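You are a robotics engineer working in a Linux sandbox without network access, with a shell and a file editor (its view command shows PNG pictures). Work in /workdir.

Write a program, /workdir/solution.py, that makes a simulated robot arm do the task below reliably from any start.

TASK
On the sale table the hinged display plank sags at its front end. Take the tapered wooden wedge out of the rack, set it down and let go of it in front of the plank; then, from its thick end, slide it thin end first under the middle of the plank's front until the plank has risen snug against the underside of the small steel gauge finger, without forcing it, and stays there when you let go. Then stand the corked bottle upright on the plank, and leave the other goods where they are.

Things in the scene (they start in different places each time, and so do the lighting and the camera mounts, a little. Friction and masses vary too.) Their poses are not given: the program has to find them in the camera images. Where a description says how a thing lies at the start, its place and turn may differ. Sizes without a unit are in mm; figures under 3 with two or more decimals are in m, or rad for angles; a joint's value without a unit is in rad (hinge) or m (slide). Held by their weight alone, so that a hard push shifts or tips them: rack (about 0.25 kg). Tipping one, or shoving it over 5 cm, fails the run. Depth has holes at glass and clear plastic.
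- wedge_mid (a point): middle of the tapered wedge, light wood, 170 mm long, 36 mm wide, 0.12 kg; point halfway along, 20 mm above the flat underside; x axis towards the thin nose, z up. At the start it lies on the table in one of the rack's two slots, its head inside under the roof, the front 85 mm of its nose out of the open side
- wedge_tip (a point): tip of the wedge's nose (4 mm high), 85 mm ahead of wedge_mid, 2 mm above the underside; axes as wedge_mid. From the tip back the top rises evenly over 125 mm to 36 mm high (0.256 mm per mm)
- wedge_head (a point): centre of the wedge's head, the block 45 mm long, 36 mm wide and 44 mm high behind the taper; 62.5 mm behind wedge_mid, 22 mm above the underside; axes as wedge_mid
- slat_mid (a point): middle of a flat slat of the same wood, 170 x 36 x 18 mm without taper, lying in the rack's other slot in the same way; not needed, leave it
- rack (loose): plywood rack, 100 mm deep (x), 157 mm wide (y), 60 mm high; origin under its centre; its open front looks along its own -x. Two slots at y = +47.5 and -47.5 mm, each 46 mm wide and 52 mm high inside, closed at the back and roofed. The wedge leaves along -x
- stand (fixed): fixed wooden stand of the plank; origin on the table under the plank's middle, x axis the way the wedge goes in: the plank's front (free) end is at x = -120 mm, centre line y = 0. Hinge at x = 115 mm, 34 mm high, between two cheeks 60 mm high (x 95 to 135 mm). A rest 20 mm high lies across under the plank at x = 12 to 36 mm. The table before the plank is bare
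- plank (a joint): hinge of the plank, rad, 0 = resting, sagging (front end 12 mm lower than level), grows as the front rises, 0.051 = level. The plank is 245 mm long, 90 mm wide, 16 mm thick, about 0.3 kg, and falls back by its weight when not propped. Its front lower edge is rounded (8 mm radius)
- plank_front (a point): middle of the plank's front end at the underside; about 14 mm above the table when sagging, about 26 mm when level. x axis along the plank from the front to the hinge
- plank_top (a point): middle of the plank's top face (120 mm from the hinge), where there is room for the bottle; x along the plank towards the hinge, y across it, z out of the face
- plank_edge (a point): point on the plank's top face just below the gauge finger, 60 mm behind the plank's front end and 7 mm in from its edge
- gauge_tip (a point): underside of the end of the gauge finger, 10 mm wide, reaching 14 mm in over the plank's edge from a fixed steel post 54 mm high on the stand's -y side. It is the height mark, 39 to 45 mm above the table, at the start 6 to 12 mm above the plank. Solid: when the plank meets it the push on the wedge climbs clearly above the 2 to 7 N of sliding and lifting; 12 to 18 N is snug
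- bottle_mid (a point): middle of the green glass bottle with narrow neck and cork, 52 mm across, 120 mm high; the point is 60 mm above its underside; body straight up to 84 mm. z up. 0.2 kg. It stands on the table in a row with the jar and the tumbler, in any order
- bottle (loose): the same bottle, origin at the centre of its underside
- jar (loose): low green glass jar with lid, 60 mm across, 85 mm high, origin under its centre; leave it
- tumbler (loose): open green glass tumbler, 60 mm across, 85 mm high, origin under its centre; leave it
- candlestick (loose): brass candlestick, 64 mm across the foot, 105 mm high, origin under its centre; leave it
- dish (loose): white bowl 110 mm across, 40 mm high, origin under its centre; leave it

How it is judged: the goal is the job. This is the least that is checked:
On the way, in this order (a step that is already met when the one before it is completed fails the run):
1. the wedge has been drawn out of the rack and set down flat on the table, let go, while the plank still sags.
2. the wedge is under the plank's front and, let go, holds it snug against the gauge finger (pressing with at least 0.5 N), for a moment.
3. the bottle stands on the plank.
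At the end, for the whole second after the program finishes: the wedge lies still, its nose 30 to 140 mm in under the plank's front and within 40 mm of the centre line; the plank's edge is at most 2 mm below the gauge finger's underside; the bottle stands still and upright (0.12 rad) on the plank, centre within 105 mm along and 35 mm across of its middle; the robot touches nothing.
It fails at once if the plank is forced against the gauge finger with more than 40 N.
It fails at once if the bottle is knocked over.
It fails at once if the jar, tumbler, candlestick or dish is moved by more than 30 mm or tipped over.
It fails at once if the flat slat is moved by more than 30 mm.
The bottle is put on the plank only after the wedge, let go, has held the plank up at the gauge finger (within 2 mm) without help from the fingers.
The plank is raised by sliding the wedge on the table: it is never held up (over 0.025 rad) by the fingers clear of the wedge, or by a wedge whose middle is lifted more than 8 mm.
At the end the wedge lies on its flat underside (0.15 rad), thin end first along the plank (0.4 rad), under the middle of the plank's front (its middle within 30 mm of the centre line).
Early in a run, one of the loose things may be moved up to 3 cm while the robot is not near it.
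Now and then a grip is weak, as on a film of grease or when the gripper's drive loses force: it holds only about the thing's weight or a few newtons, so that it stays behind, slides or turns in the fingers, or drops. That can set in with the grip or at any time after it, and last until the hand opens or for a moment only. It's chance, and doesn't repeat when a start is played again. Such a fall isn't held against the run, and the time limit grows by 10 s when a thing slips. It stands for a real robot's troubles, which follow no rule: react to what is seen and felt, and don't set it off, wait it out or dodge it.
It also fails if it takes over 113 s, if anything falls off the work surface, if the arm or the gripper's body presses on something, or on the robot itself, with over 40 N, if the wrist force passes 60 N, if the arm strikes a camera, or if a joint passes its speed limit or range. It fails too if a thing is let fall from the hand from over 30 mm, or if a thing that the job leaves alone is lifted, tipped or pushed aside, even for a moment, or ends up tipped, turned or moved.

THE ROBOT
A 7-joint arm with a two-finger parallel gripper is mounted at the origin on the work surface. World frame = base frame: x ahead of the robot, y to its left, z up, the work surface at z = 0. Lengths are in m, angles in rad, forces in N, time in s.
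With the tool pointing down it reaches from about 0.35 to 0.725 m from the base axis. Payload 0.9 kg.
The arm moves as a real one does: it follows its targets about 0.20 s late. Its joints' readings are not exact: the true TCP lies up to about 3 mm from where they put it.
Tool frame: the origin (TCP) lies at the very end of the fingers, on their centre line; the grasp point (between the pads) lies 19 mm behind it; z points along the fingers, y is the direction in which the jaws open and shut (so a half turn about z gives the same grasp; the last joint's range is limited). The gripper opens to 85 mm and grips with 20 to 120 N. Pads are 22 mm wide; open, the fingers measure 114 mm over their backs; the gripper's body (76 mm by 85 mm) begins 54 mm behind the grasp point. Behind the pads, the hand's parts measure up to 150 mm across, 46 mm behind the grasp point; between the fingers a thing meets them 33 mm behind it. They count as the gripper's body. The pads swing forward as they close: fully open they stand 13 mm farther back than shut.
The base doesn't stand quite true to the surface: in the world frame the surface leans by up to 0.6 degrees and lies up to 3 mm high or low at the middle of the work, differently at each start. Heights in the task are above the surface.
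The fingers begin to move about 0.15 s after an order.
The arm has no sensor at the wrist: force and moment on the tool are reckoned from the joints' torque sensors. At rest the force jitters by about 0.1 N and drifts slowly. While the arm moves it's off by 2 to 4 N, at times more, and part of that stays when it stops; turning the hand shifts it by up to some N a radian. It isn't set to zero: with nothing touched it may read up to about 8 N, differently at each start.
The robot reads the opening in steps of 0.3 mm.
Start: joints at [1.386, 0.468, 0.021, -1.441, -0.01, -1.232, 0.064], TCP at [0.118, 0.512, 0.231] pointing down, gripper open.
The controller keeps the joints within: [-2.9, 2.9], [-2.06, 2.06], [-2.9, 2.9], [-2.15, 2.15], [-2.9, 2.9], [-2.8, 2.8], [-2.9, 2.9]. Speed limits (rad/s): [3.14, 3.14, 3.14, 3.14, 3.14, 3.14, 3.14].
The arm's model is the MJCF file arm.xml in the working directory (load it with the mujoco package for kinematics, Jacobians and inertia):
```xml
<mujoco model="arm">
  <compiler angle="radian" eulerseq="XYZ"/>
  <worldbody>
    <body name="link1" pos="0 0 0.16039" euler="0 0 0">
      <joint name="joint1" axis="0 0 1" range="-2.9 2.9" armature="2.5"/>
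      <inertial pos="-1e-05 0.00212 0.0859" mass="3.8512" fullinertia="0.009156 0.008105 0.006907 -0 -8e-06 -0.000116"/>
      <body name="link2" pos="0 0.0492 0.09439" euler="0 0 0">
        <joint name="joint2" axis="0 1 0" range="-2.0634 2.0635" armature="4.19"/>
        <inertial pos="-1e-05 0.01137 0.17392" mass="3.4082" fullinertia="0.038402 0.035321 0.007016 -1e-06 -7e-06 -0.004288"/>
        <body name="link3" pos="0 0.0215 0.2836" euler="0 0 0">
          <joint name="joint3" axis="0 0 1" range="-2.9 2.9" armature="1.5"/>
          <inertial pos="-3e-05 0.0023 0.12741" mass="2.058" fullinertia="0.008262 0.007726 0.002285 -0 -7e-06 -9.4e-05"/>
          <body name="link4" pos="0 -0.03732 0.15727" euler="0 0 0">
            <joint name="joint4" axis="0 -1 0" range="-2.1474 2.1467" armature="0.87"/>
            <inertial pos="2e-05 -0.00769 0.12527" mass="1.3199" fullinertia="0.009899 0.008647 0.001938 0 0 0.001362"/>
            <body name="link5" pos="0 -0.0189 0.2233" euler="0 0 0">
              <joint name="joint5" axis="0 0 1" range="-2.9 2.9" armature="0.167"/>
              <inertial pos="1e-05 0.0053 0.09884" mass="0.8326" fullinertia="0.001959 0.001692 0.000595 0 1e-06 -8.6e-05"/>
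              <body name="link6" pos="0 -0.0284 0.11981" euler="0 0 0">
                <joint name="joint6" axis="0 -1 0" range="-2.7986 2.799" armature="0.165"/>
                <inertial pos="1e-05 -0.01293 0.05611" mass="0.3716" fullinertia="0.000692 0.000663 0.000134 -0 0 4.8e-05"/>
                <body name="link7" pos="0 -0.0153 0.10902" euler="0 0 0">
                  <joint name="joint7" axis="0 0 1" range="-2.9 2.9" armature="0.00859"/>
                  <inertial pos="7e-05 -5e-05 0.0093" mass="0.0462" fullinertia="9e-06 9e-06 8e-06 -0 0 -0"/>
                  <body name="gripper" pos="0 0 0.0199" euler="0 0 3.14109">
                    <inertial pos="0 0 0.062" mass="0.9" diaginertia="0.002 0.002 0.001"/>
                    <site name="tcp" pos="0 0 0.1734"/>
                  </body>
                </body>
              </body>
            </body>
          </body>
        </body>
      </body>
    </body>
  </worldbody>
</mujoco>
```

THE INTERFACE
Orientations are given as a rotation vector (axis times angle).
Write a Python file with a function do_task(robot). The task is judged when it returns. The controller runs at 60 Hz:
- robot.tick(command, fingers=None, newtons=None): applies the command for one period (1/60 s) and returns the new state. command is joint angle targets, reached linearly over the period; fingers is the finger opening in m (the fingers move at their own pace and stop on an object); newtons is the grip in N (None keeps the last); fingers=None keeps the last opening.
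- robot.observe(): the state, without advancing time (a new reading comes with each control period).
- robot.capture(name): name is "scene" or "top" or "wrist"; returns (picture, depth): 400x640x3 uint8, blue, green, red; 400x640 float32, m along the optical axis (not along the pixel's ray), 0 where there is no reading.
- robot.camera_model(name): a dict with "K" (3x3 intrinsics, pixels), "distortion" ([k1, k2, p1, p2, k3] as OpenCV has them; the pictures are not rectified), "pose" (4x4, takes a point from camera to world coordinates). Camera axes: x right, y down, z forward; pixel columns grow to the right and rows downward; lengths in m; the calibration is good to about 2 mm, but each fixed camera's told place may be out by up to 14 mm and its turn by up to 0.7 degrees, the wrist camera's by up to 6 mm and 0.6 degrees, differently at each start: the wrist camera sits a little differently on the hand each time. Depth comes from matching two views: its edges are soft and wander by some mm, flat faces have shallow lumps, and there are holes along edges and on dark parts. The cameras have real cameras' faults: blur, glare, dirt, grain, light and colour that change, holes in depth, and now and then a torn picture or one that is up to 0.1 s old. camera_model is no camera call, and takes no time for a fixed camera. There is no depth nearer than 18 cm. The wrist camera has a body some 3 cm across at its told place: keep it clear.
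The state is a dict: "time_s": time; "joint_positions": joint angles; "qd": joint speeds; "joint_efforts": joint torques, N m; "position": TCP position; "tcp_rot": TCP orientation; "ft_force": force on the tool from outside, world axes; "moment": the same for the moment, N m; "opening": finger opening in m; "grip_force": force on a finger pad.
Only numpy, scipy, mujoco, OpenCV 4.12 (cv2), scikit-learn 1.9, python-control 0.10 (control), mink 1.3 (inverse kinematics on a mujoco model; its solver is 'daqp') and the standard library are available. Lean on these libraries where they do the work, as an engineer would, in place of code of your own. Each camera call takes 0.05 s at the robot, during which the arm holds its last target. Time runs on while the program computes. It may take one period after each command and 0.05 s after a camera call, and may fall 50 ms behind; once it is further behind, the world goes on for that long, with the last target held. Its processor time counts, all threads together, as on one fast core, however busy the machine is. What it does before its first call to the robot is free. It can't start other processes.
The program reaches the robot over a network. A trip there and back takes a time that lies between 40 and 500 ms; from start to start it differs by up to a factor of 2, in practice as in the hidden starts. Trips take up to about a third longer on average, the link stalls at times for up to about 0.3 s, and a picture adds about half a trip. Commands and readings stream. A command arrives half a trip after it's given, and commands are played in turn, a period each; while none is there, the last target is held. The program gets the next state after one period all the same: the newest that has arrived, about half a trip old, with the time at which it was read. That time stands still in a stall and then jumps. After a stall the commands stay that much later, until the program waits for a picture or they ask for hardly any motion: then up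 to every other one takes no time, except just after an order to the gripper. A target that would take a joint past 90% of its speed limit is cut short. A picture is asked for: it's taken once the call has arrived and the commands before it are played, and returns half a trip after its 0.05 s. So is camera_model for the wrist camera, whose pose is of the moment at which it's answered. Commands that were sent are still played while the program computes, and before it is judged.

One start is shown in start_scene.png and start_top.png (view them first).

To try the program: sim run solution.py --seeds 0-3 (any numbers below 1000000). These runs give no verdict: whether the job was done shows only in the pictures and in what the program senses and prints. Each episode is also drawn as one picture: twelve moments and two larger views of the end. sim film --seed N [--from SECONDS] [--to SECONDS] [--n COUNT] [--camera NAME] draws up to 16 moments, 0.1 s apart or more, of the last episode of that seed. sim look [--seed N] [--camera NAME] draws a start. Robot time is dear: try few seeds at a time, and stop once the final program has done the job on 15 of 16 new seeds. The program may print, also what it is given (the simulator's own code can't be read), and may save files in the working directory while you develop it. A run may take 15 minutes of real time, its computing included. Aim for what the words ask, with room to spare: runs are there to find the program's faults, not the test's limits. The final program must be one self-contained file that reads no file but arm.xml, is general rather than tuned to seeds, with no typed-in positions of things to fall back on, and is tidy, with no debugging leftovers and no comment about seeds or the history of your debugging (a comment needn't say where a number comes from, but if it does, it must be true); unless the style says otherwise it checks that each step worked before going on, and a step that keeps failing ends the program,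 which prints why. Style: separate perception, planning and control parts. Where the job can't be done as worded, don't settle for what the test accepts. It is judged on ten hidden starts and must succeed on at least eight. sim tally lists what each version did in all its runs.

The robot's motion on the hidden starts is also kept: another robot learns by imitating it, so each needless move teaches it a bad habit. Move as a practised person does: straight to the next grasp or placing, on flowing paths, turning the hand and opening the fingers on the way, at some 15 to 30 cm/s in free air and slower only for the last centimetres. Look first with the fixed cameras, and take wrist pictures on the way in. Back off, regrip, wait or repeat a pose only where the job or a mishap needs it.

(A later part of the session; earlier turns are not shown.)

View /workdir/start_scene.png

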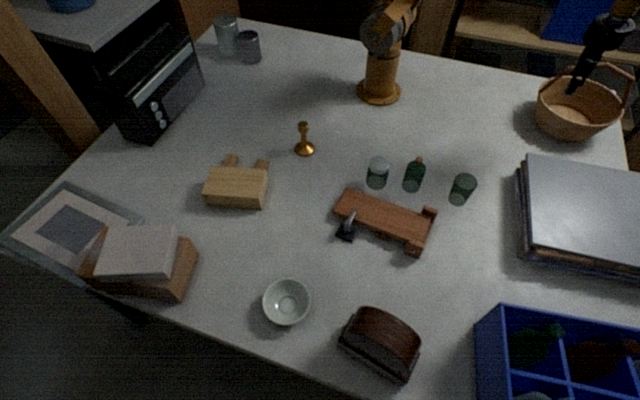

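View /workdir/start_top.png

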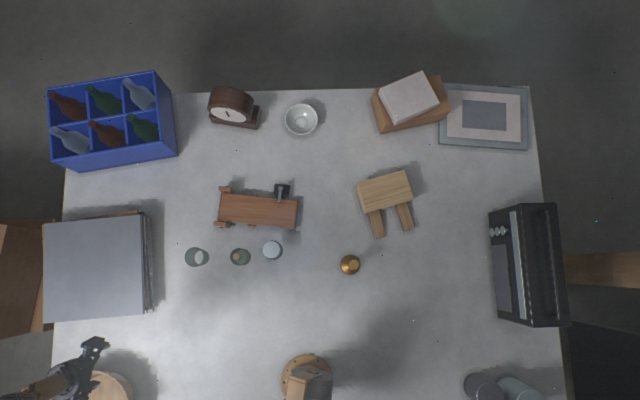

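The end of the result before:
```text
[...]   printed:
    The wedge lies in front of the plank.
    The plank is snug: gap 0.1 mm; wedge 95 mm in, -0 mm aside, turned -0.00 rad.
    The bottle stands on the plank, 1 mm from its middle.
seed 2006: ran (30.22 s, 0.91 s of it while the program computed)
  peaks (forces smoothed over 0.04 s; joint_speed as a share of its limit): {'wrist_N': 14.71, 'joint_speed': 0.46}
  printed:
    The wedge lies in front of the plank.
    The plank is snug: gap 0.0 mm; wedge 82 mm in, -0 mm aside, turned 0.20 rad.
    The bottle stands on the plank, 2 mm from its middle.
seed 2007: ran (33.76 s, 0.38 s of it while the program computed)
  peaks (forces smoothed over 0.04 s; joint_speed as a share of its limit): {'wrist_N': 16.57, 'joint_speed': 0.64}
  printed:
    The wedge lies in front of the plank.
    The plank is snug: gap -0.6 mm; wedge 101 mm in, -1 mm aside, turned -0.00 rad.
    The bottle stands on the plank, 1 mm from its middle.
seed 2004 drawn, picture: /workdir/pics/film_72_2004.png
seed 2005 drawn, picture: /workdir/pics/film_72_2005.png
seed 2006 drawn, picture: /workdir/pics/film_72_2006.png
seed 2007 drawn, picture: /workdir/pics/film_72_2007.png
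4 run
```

```bash
cd /workdir && md5sum solution.py && cat > ends.py <<'EOF'
import sys,glob,cv2,numpy as np
rows=[]
for s in sys.argv[1:]:
    im=cv2.imread(sorted(glob.glob(f'pics/film_*_{s}.png'))[-1])
    small=np.vstack([im[:225,:300],im[450:675,900:]])
    row=np.hstack([small,im[675:1125]])
    cv2.putText(row,s,(320,440),0,1,(0,255,255),2); rows.append(row)
cv2.imwrite('e.png',np.vstack(rows))
EOF
python ends.py 2004 2005 2006 2007
```

View /workdir/e.png

```text
708910d39793ab1bb3dd6b439dfac264  solution.py
```

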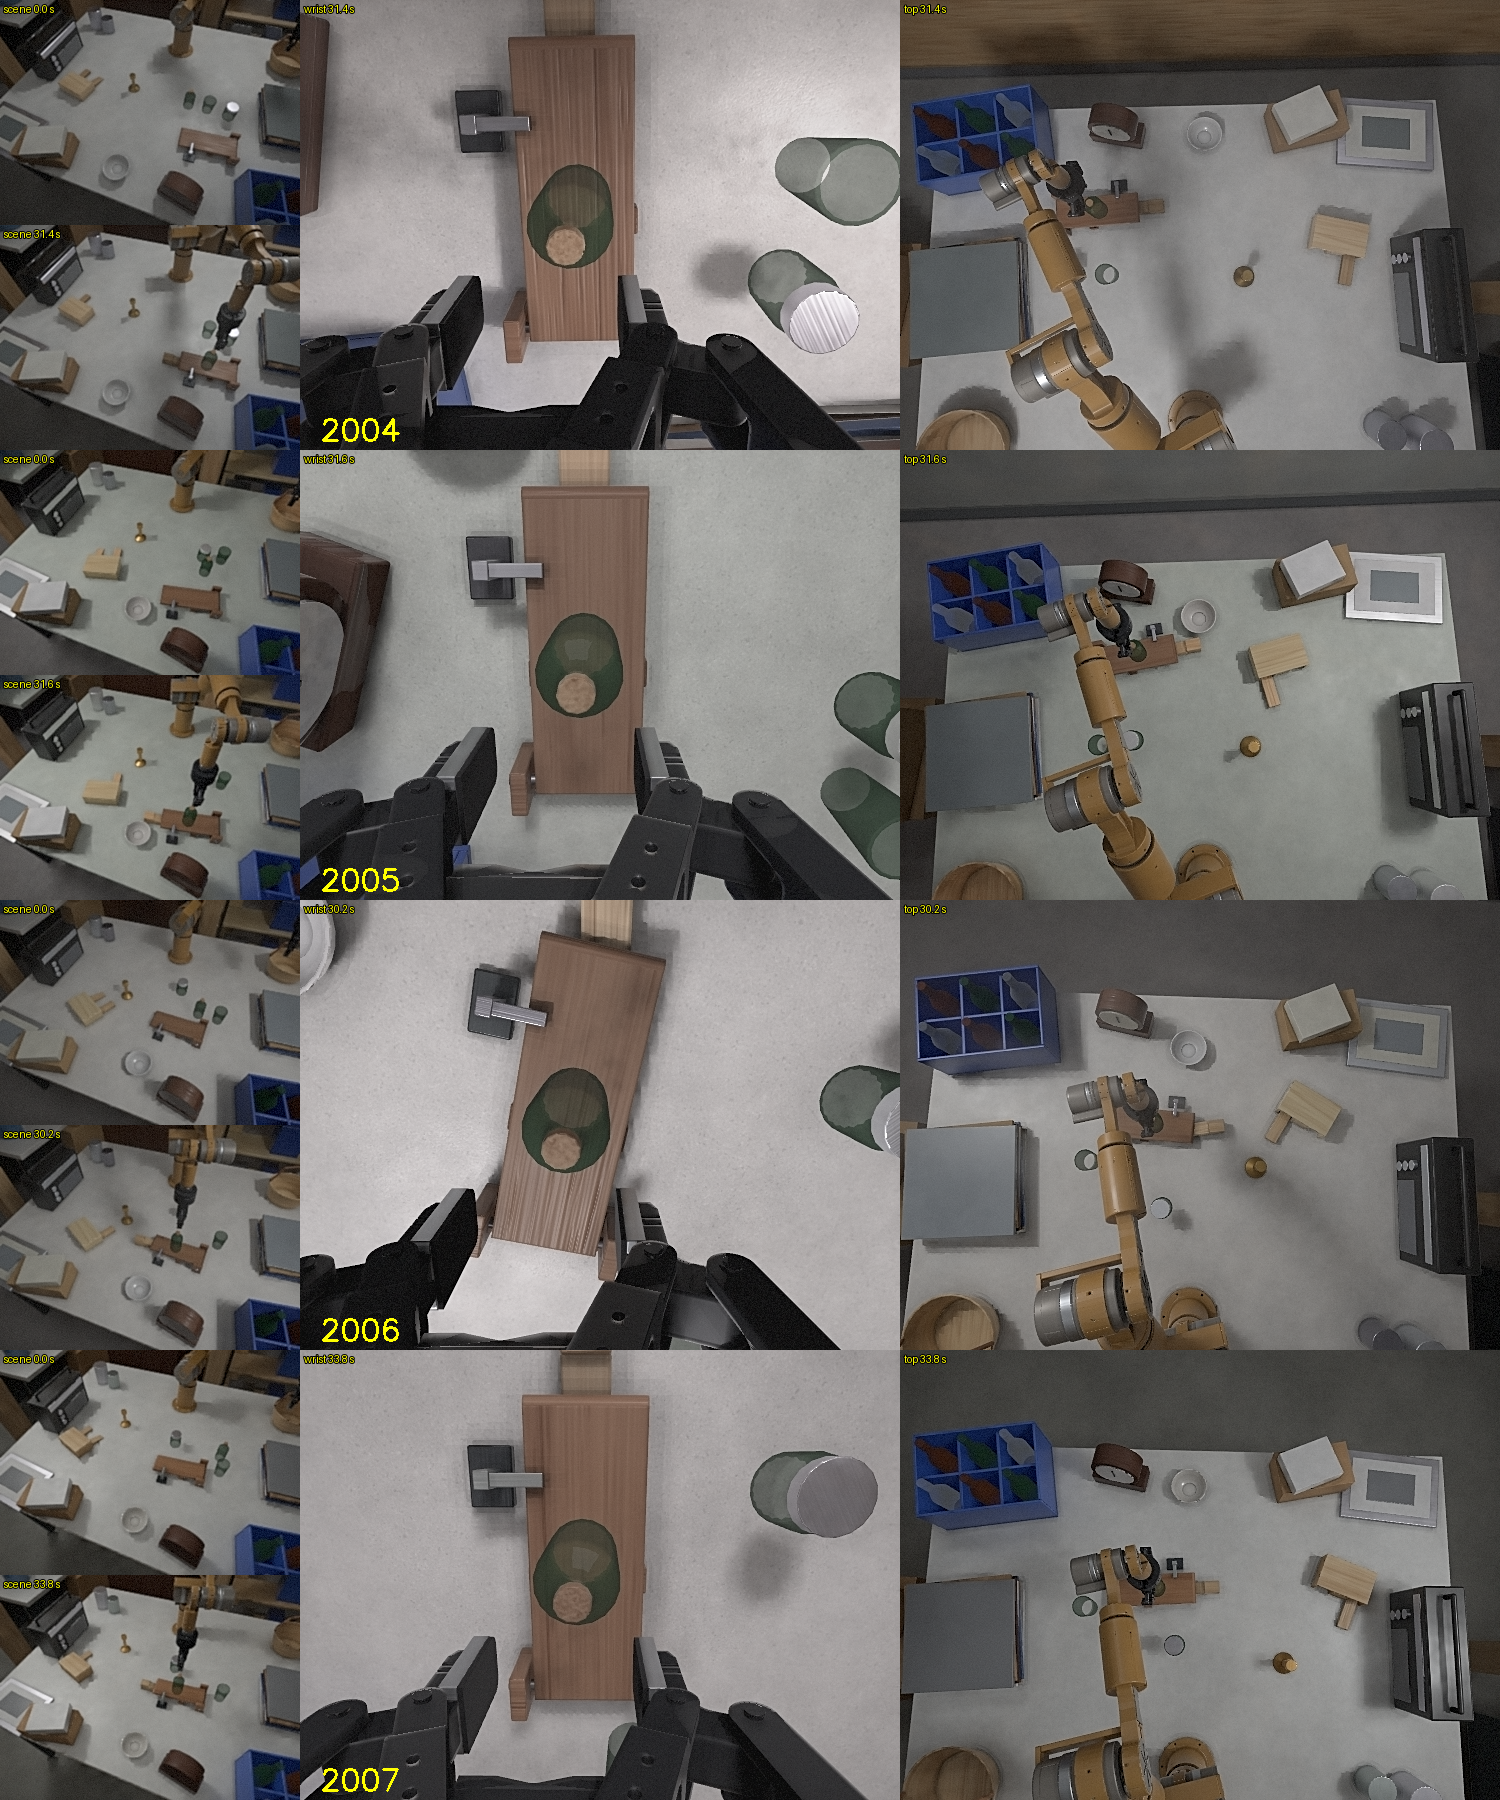

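```bash
cd /workdir && sim run solution.py --seeds 2008-2011 2>&1 | tee v3.txt; python ends.py 2008 2009 2010 2011
```

View /workdir/e.png

```text
seed 2008: ran (34.89 s, 1.55 s of it while the program computed)
  peaks (forces smoothed over 0.04 s; joint_speed as a share of its limit): {'wrist_N': 18.59, 'joint_speed': 0.61}
  printed:
    The wedge lies in front of the plank.
    The plank is snug: gap 0.1 mm; wedge 96 mm in, -1 mm aside, turned -0.01 rad.
    The bottle stands on the plank, 0 mm from its middle.
seed 2009: ran (36.94 s, 0.85 s of it while the program computed)
  peaks (forces smoothed over 0.04 s; joint_speed as a share of its limit): {'wrist_N': 16.32, 'joint_speed': 0.65}
  printed:
    The wedge lies in front of the plank.
    The plank is snug: gap -0.4 mm; wedge 100 mm in, -1 mm aside, turned 0.01 rad.
    The bottle slipped on the way; taking it again.
    The bottle stands on the plank, 1 mm from its middle.
seed 2010: ran (32.73 s, 0.84 s of it while the program computed)
  peaks (forces smoothed over 0.04 s; joint_speed as a share of its limit): {'wrist_N': 16.22, 'joint_speed': 0.64}
  printed:
    The wedge lies in front of the plank.
    The plank is snug: gap -0.6 mm; wedge 99 mm in, 2 mm aside, turned -0.01 rad.
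    The bottle stands on the plank, 1 mm from its middle.
seed 2011: ran (41.73 s, 1.38 s of it while the program computed)
  peaks (forces smoothed over 0.04 s; joint_speed as a share of its limit): {'wrist_N': 14.87, 'joint_speed': 0.65}
  printed:
    The wedge slipped on the way; taking it again.
    The wedge lies in front of the plank.
    The plank is snug: gap -0.5 mm; wedge 101 mm in, -0 mm aside, turned -0.01 rad.
    The bottle slipped on the way; taking it again.
    The bottle stands on the plank, 1 mm from its middle.
seed 2008 drawn, picture: /workdir/pics/film_76_2008.png
seed 2009 drawn, picture: /workdir/pics/film_76_2009.png
seed 2010 drawn, picture: /workdir/pics/film_76_2010.png
seed 2011 drawn, picture: /workdir/pics/film_76_2011.png
4 run
```

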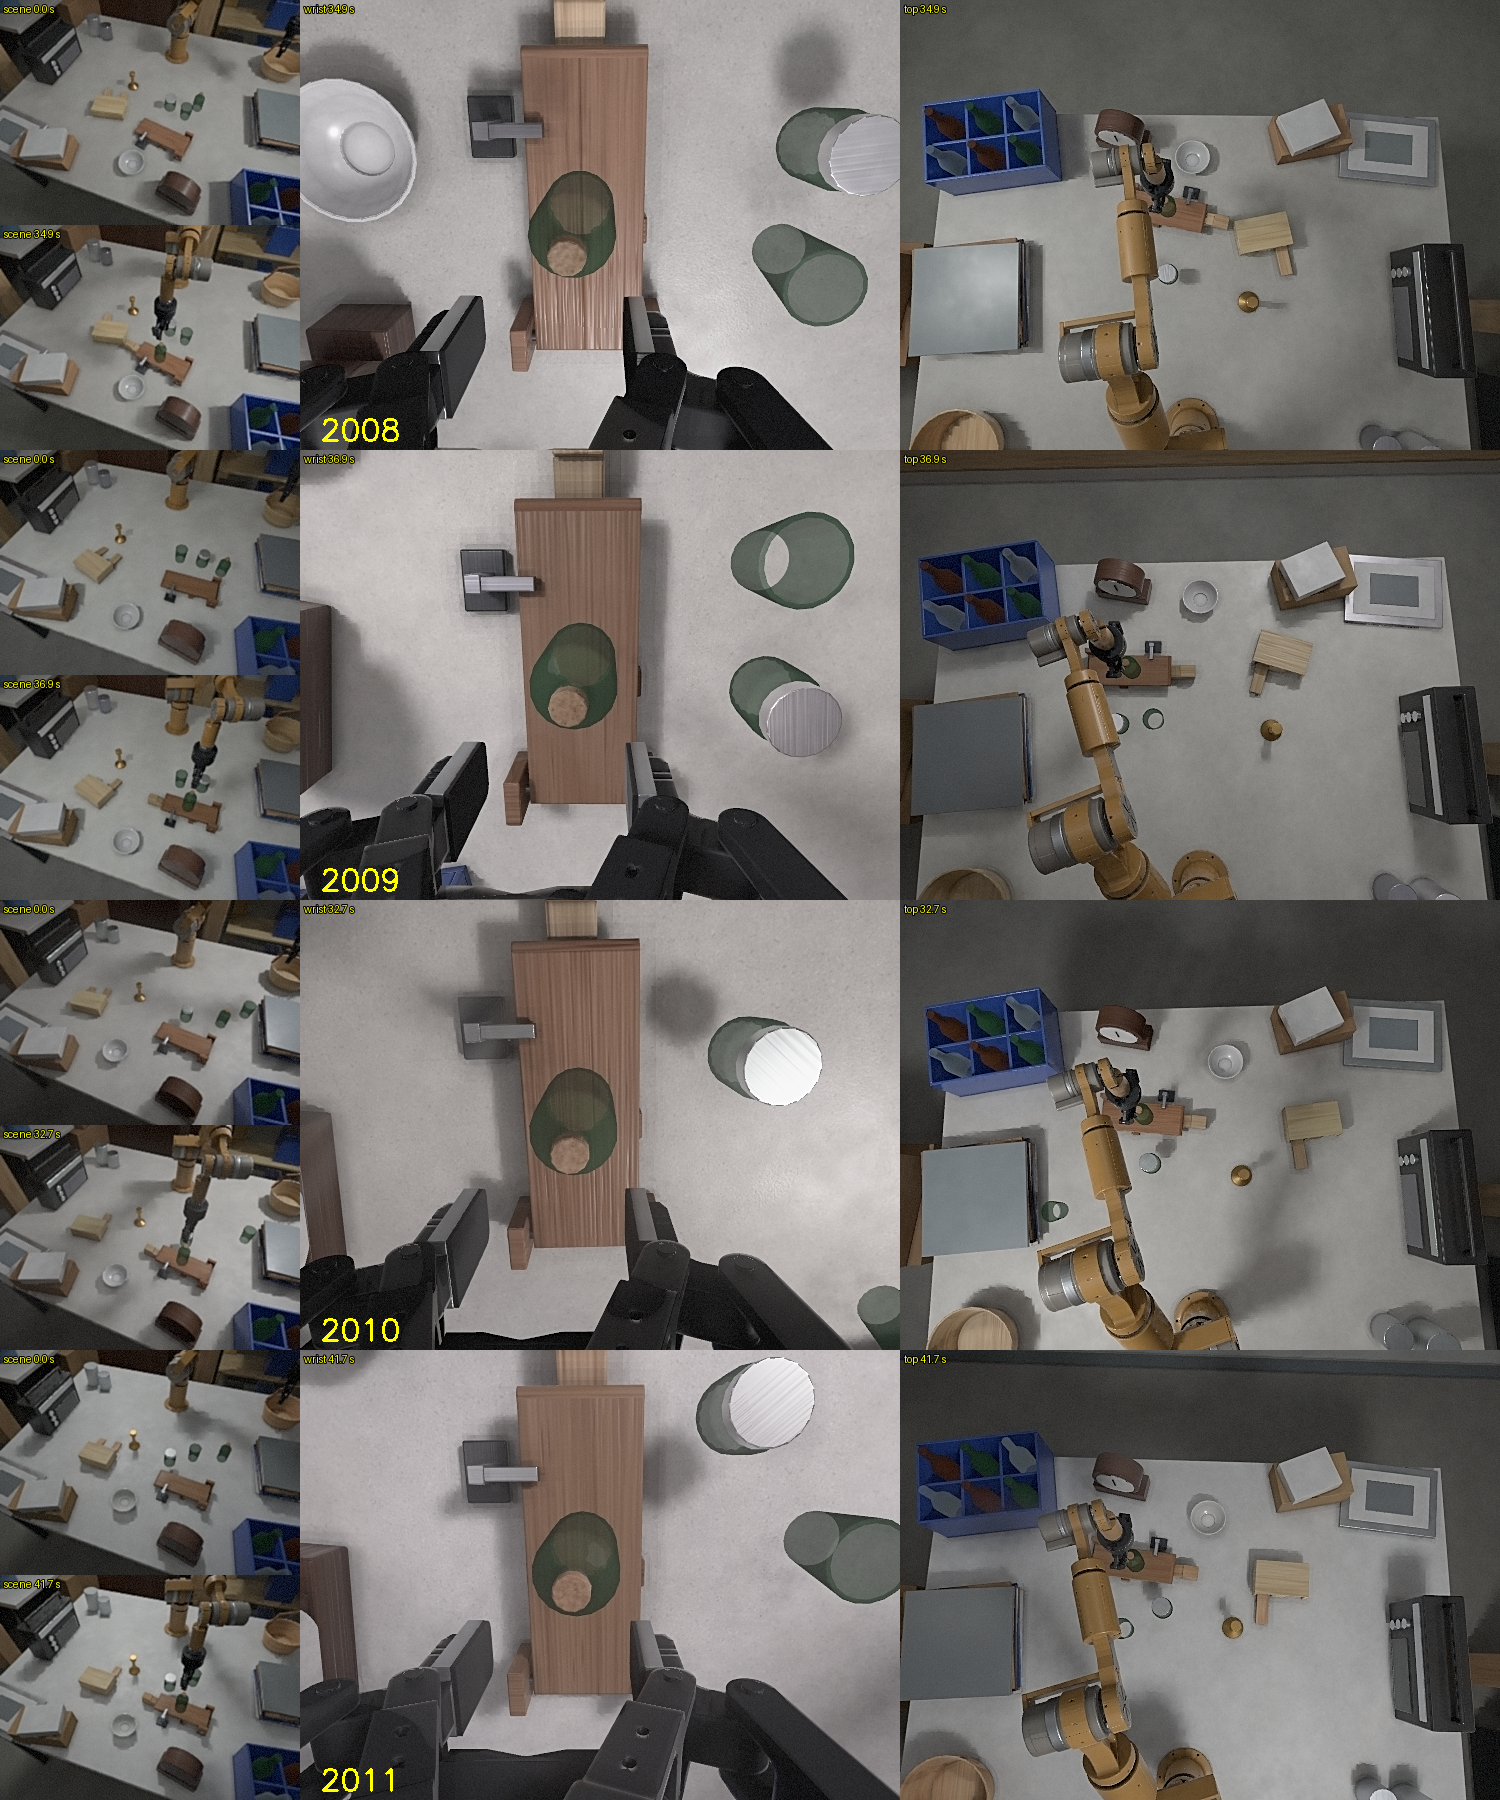

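```bash
cd /workdir && sim film --seed 2011 --from 8.5 --to 19 --n 16 --camera wrist; sim film --seed 2011 --from 30 --to 38 --n 16 --camera scene; sim film --seed 2009 --from 25.5 --to 33 --n 16 --camera scene; sim film --seed 2008 --from 0 --to 27 --n 4 --camera top
```

```text
picture: /workdir/pics/part_7_2011.png
picture: /workdir/pics/part_8_2011.png
picture: /workdir/pics/part_9_2009.png
picture: /workdir/pics/part_10_2008.png
```

View /workdir/pics/part_7_2011.png

View /workdir/pics/part_8_2011.png

View /workdir/pics/part_9_2009.png

View /workdir/pics/part_10_2008.png

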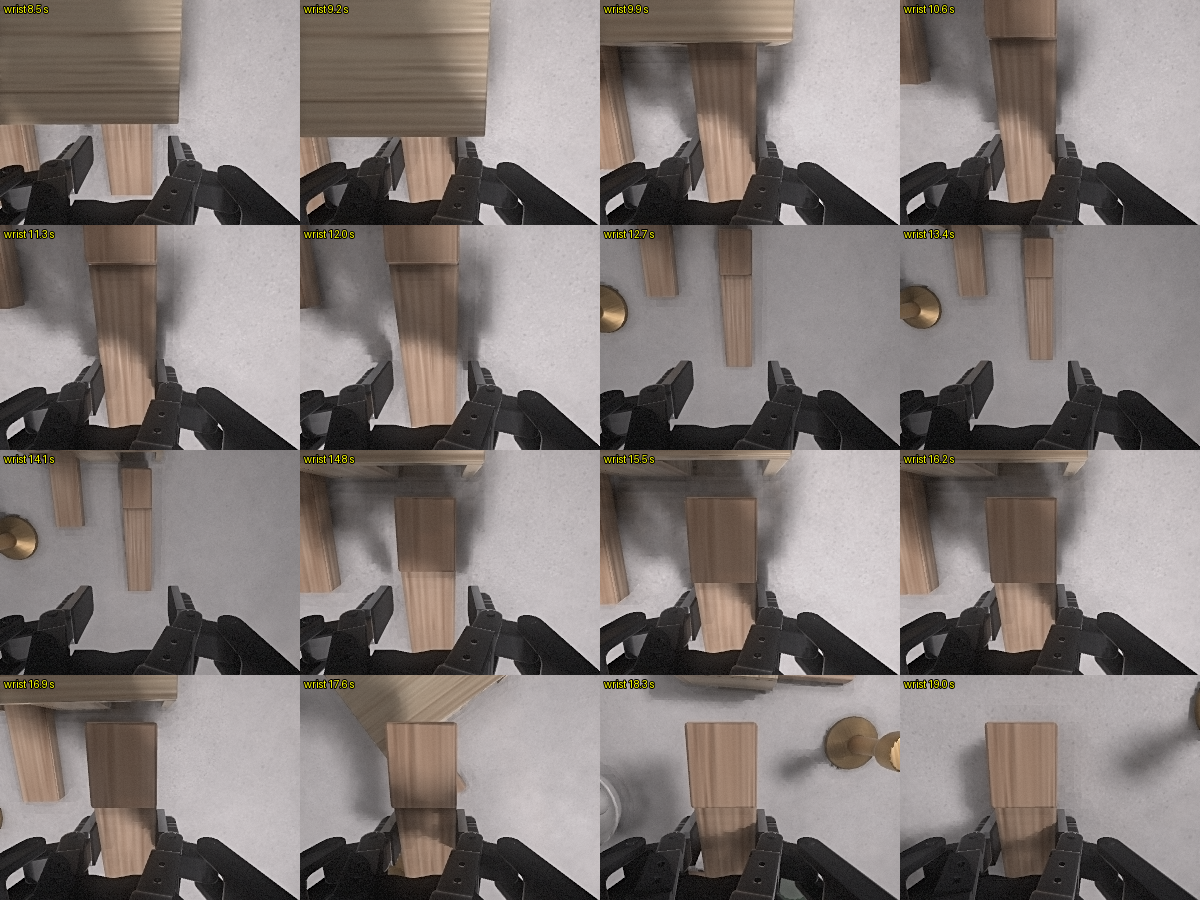

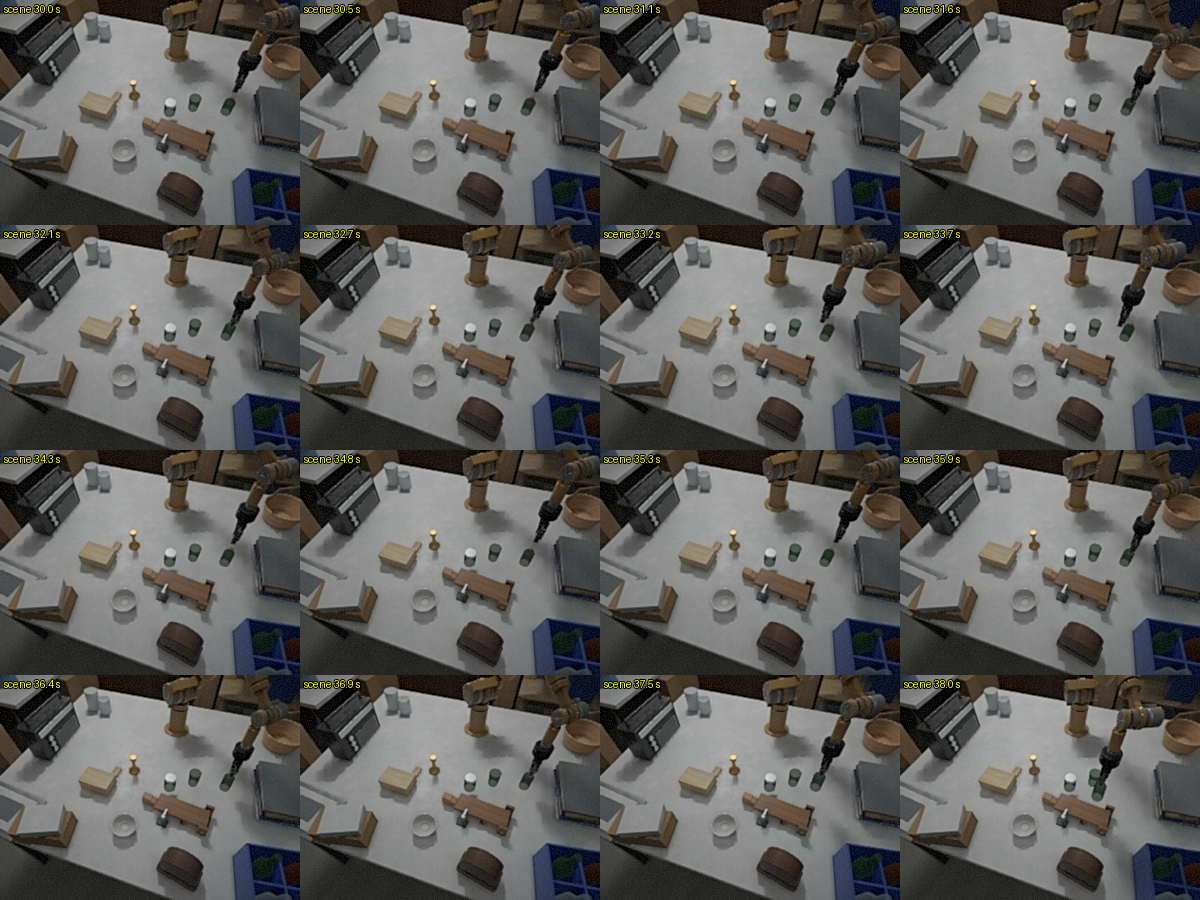

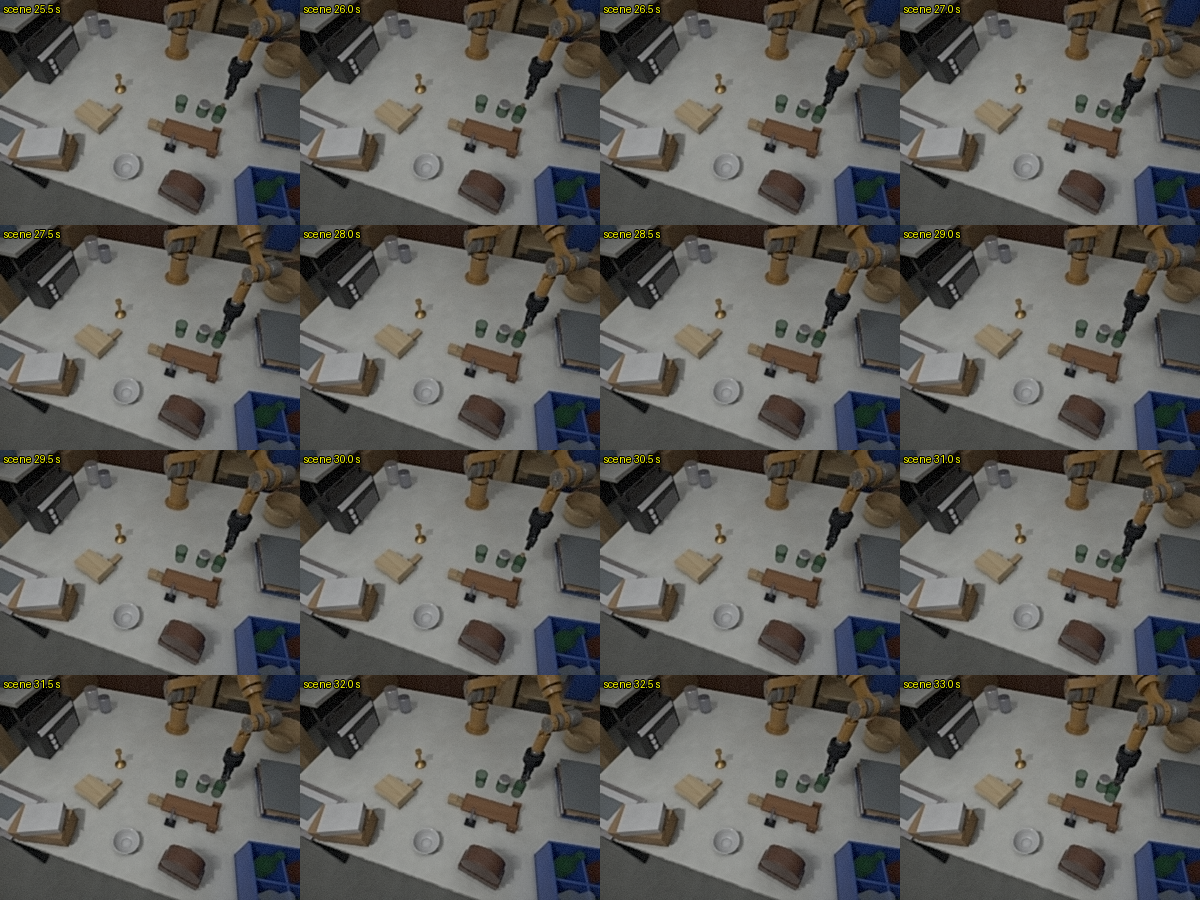

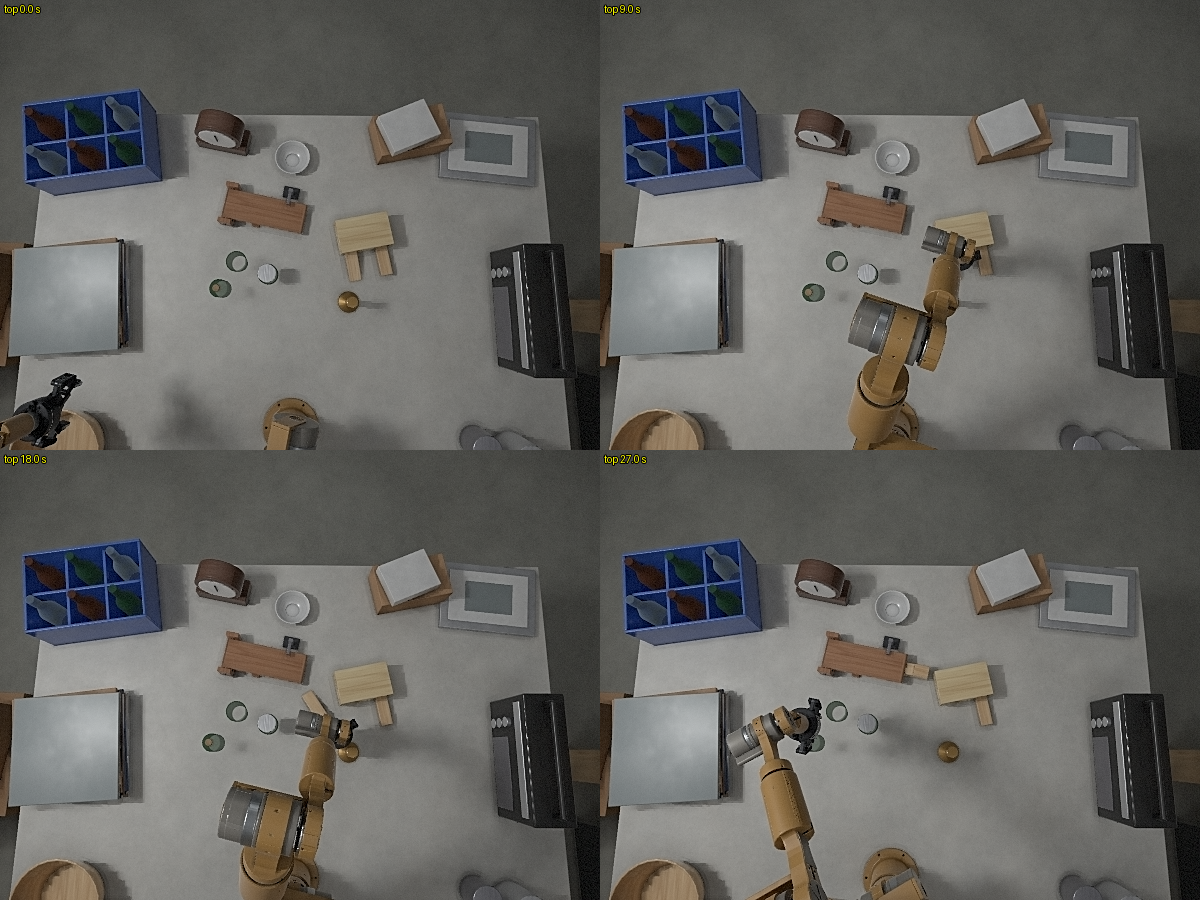

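```bash
cd /workdir && sim run solution.py --seeds 2012-2015 2>&1 | tee v4.txt; python ends.py 2012 2013 2014 2015
```

View /workdir/e.png

```text
seed 2012: ran (30.07 s, 0.67 s of it while the program computed)
  peaks (forces smoothed over 0.04 s; joint_speed as a share of its limit): {'wrist_N': 16.09, 'joint_speed': 0.6}
  printed:
    The wedge lies in front of the plank.
    The plank is snug: gap -0.1 mm; wedge 88 mm in, 2 mm aside, turned -0.20 rad.
    The bottle stands on the plank, 2 mm from its middle.
seed 2013: ran (33.59 s, 0.85 s of it while the program computed)
  peaks (forces smoothed over 0.04 s; joint_speed as a share of its limit): {'wrist_N': 15.16, 'joint_speed': 0.61}
  printed:
    The wedge lies in front of the plank.
    The plank is snug: gap -0.3 mm; wedge 96 mm in, -2 mm aside, turned 0.01 rad.
    The bottle stands on the plank, 1 mm from its middle.
seed 2014: ran (34.05 s, 0.88 s of it while the program computed)
  peaks (forces smoothed over 0.04 s; joint_speed as a share of its limit): {'wrist_N': 22.37, 'joint_speed': 0.34}
  printed:
    The wedge lies in front of the plank.
    The plank is snug: gap -0.1 mm; wedge 97 mm in, 2 mm aside, turned 0.00 rad.
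    The bottle stands on the plank, 1 mm from its middle.
seed 2015: ran (31.11 s, 1.0 s of it while the program computed)
  peaks (forces smoothed over 0.04 s; joint_speed as a share of its limit): {'wrist_N': 16.82, 'joint_speed': 0.52}
  printed:
    The wedge lies in front of the plank.
    The plank is snug: gap 0.0 mm; wedge 96 mm in, 1 mm aside, turned 0.18 rad.
    The bottle stands on the plank, 2 mm from its middle.
seed 2012 drawn, picture: /workdir/pics/film_80_2012.png
seed 2013 drawn, picture: /workdir/pics/film_80_2013.png
seed 2014 drawn, picture: /workdir/pics/film_80_2014.png
seed 2015 drawn, picture: /workdir/pics/film_80_2015.png
4 run
```

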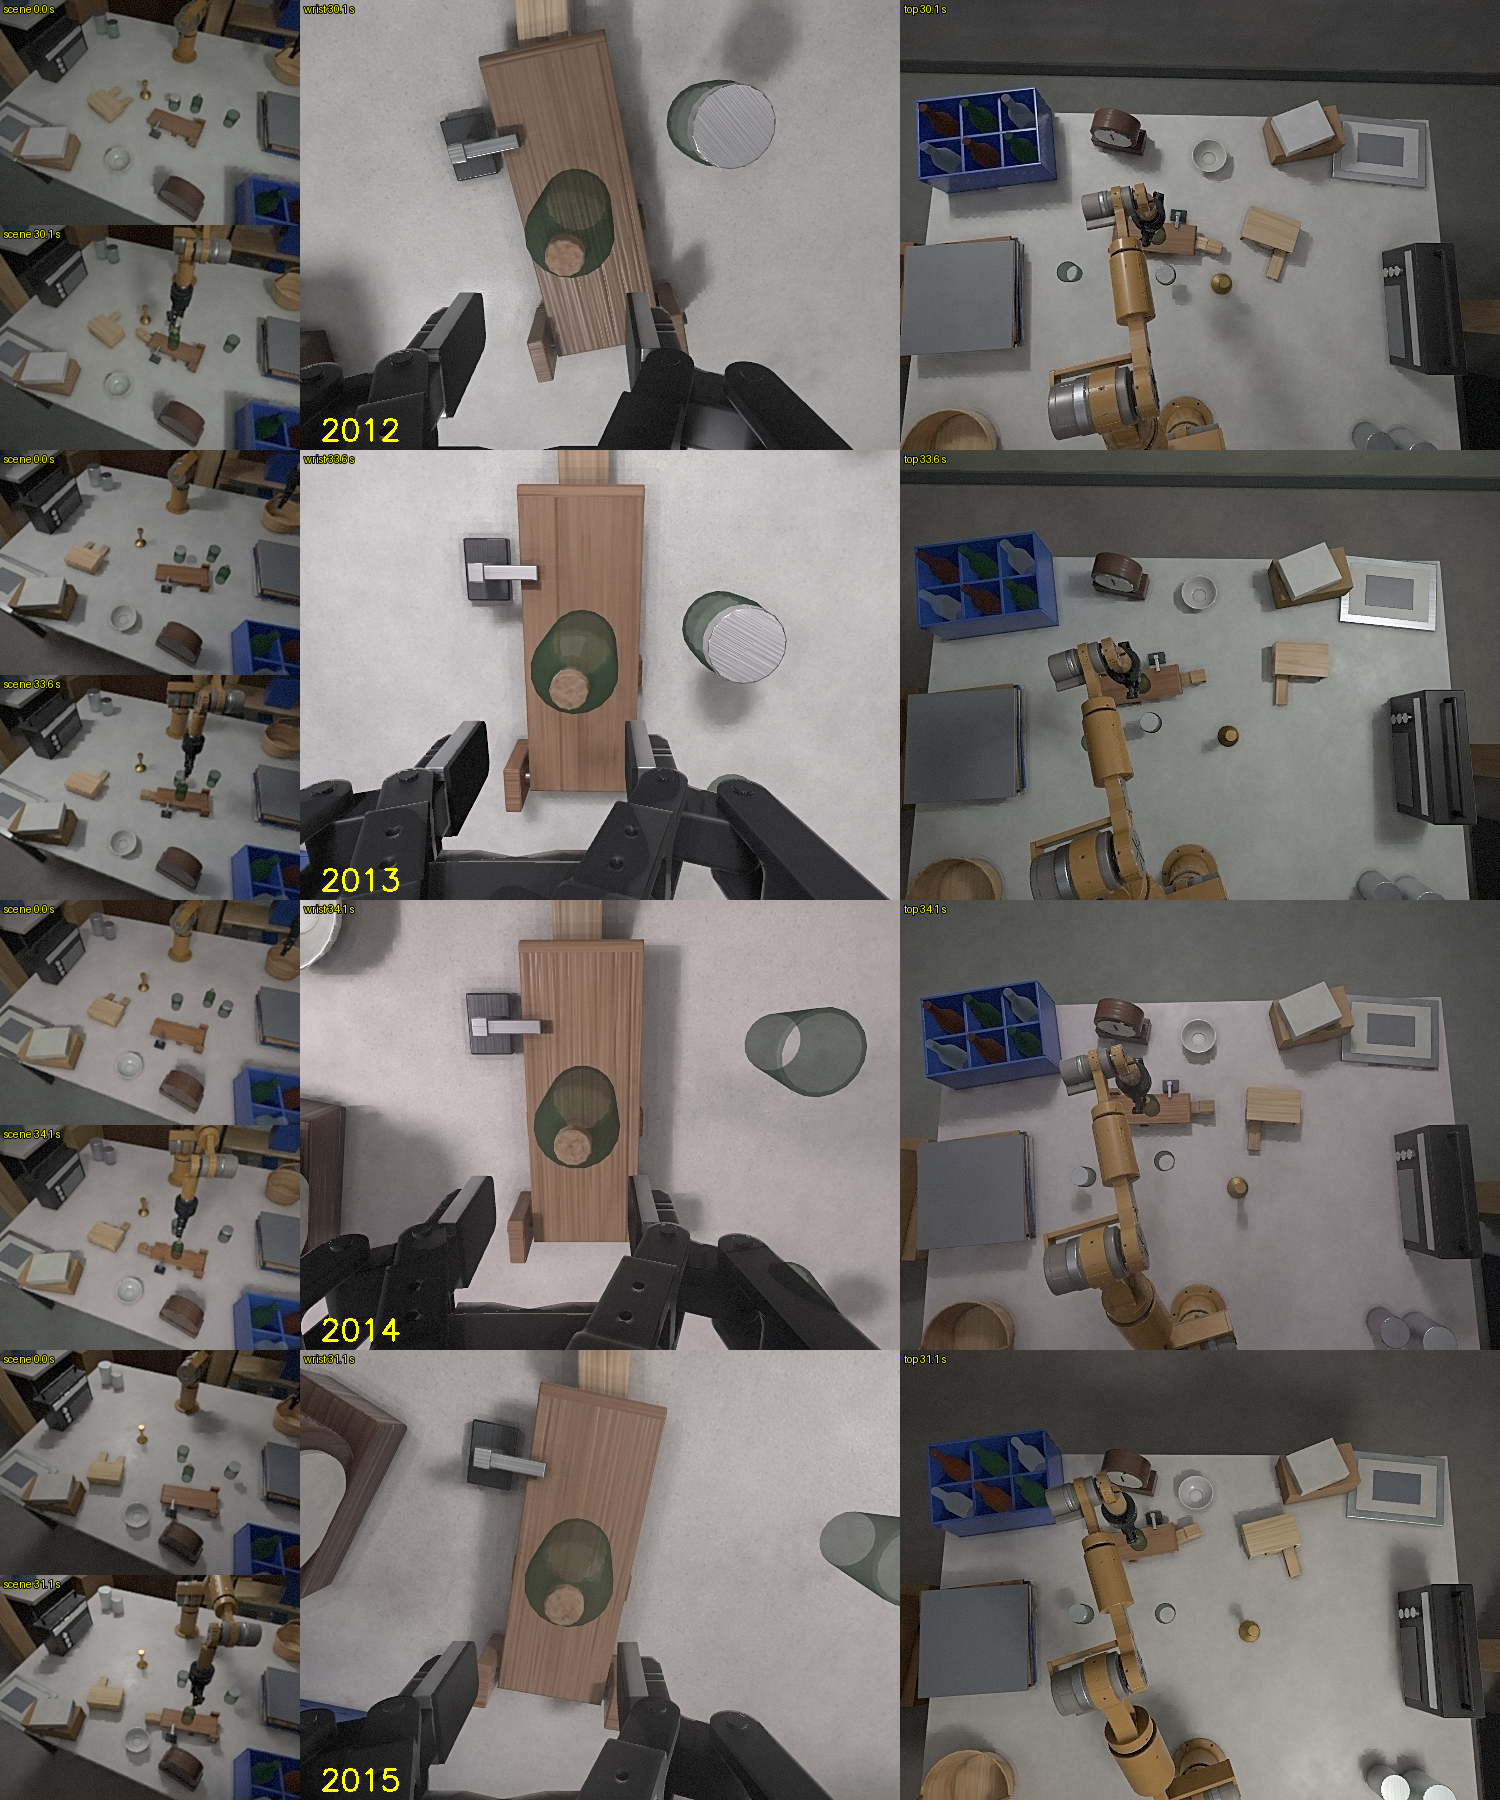

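```bash
cd /workdir && sim tally | tail -45; md5sum solution.py; grep -niE "seed|debug|todo|pickle|imwrite|open\(" solution.py; python -m pyflakes solution.py; wc -l solution.py
```

```text
versions 1-2: 18 runs
version 3, grab2.py: 5 runs, on seeds 0,11,24,45,49; peak wrist force 1 N, highest fall 0 mm, largest shift of a thing to be left alone 0 mm
version 4, dev.py: 1 runs, on seeds 0; peak wrist force 23 N, highest fall 0 mm, largest shift of a thing to be left alone 0 mm
version 5, dev.py: 3 runs, on seeds 1,11,15; peak wrist force 22 N, highest fall 1 mm, largest shift of a thing to be left alone 0 mm
version 6, dev.py: 3 runs, on seeds 11,15,24; peak wrist force 45 N, highest fall 0 mm, largest shift of a thing to be left alone 0 mm
version 7, dev.py: 6 runs, on seeds 3,34,45,49,100-101; peak wrist force 20 N, highest fall 1 mm, largest shift of a thing to be left alone 0 mm
version 8, dev.py: 1 runs, on seeds 45; peak wrist force 20 N, highest fall 64 mm, largest shift of a thing to be left alone 0 mm
version 9, dev.py: 2 runs, on seeds 2,46; peak wrist force 46 N, highest fall 38 mm, largest shift of a thing to be left alone 1 mm
version 10, dev.py: 5 runs, on seeds 11,15,18,21,42; peak wrist force 23 N, highest fall 0 mm, largest shift of a thing to be left alone 0 mm
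version 11, grab.py: 15 runs, on seeds 1061,1078,1087,1102-1103,1123,1132,1143-1144,1152,1156,1175,1180,1189,1195; peak wrist force 0 N, highest fall 0 mm, largest shift of a thing to be left alone 0 mm
version 12, dev.py: 4 runs, on seeds 1143-1144,1156,1175; peak wrist force 19 N, highest fall 1 mm, largest shift of a thing to be left alone 1 mm
version 13, dev.py: 1 runs, on seeds 1156; peak wrist force 17 N, highest fall 0 mm, largest shift of a thing to be left alone 0 mm
version 14, solution.py as it stands: 16 runs, on seeds 2000-2015; peak wrist force 22 N, highest fall 2 mm, largest shift of a thing to be left alone 0 mm
708910d39793ab1bb3dd6b439dfac264  solution.py
1500 solution.py
```

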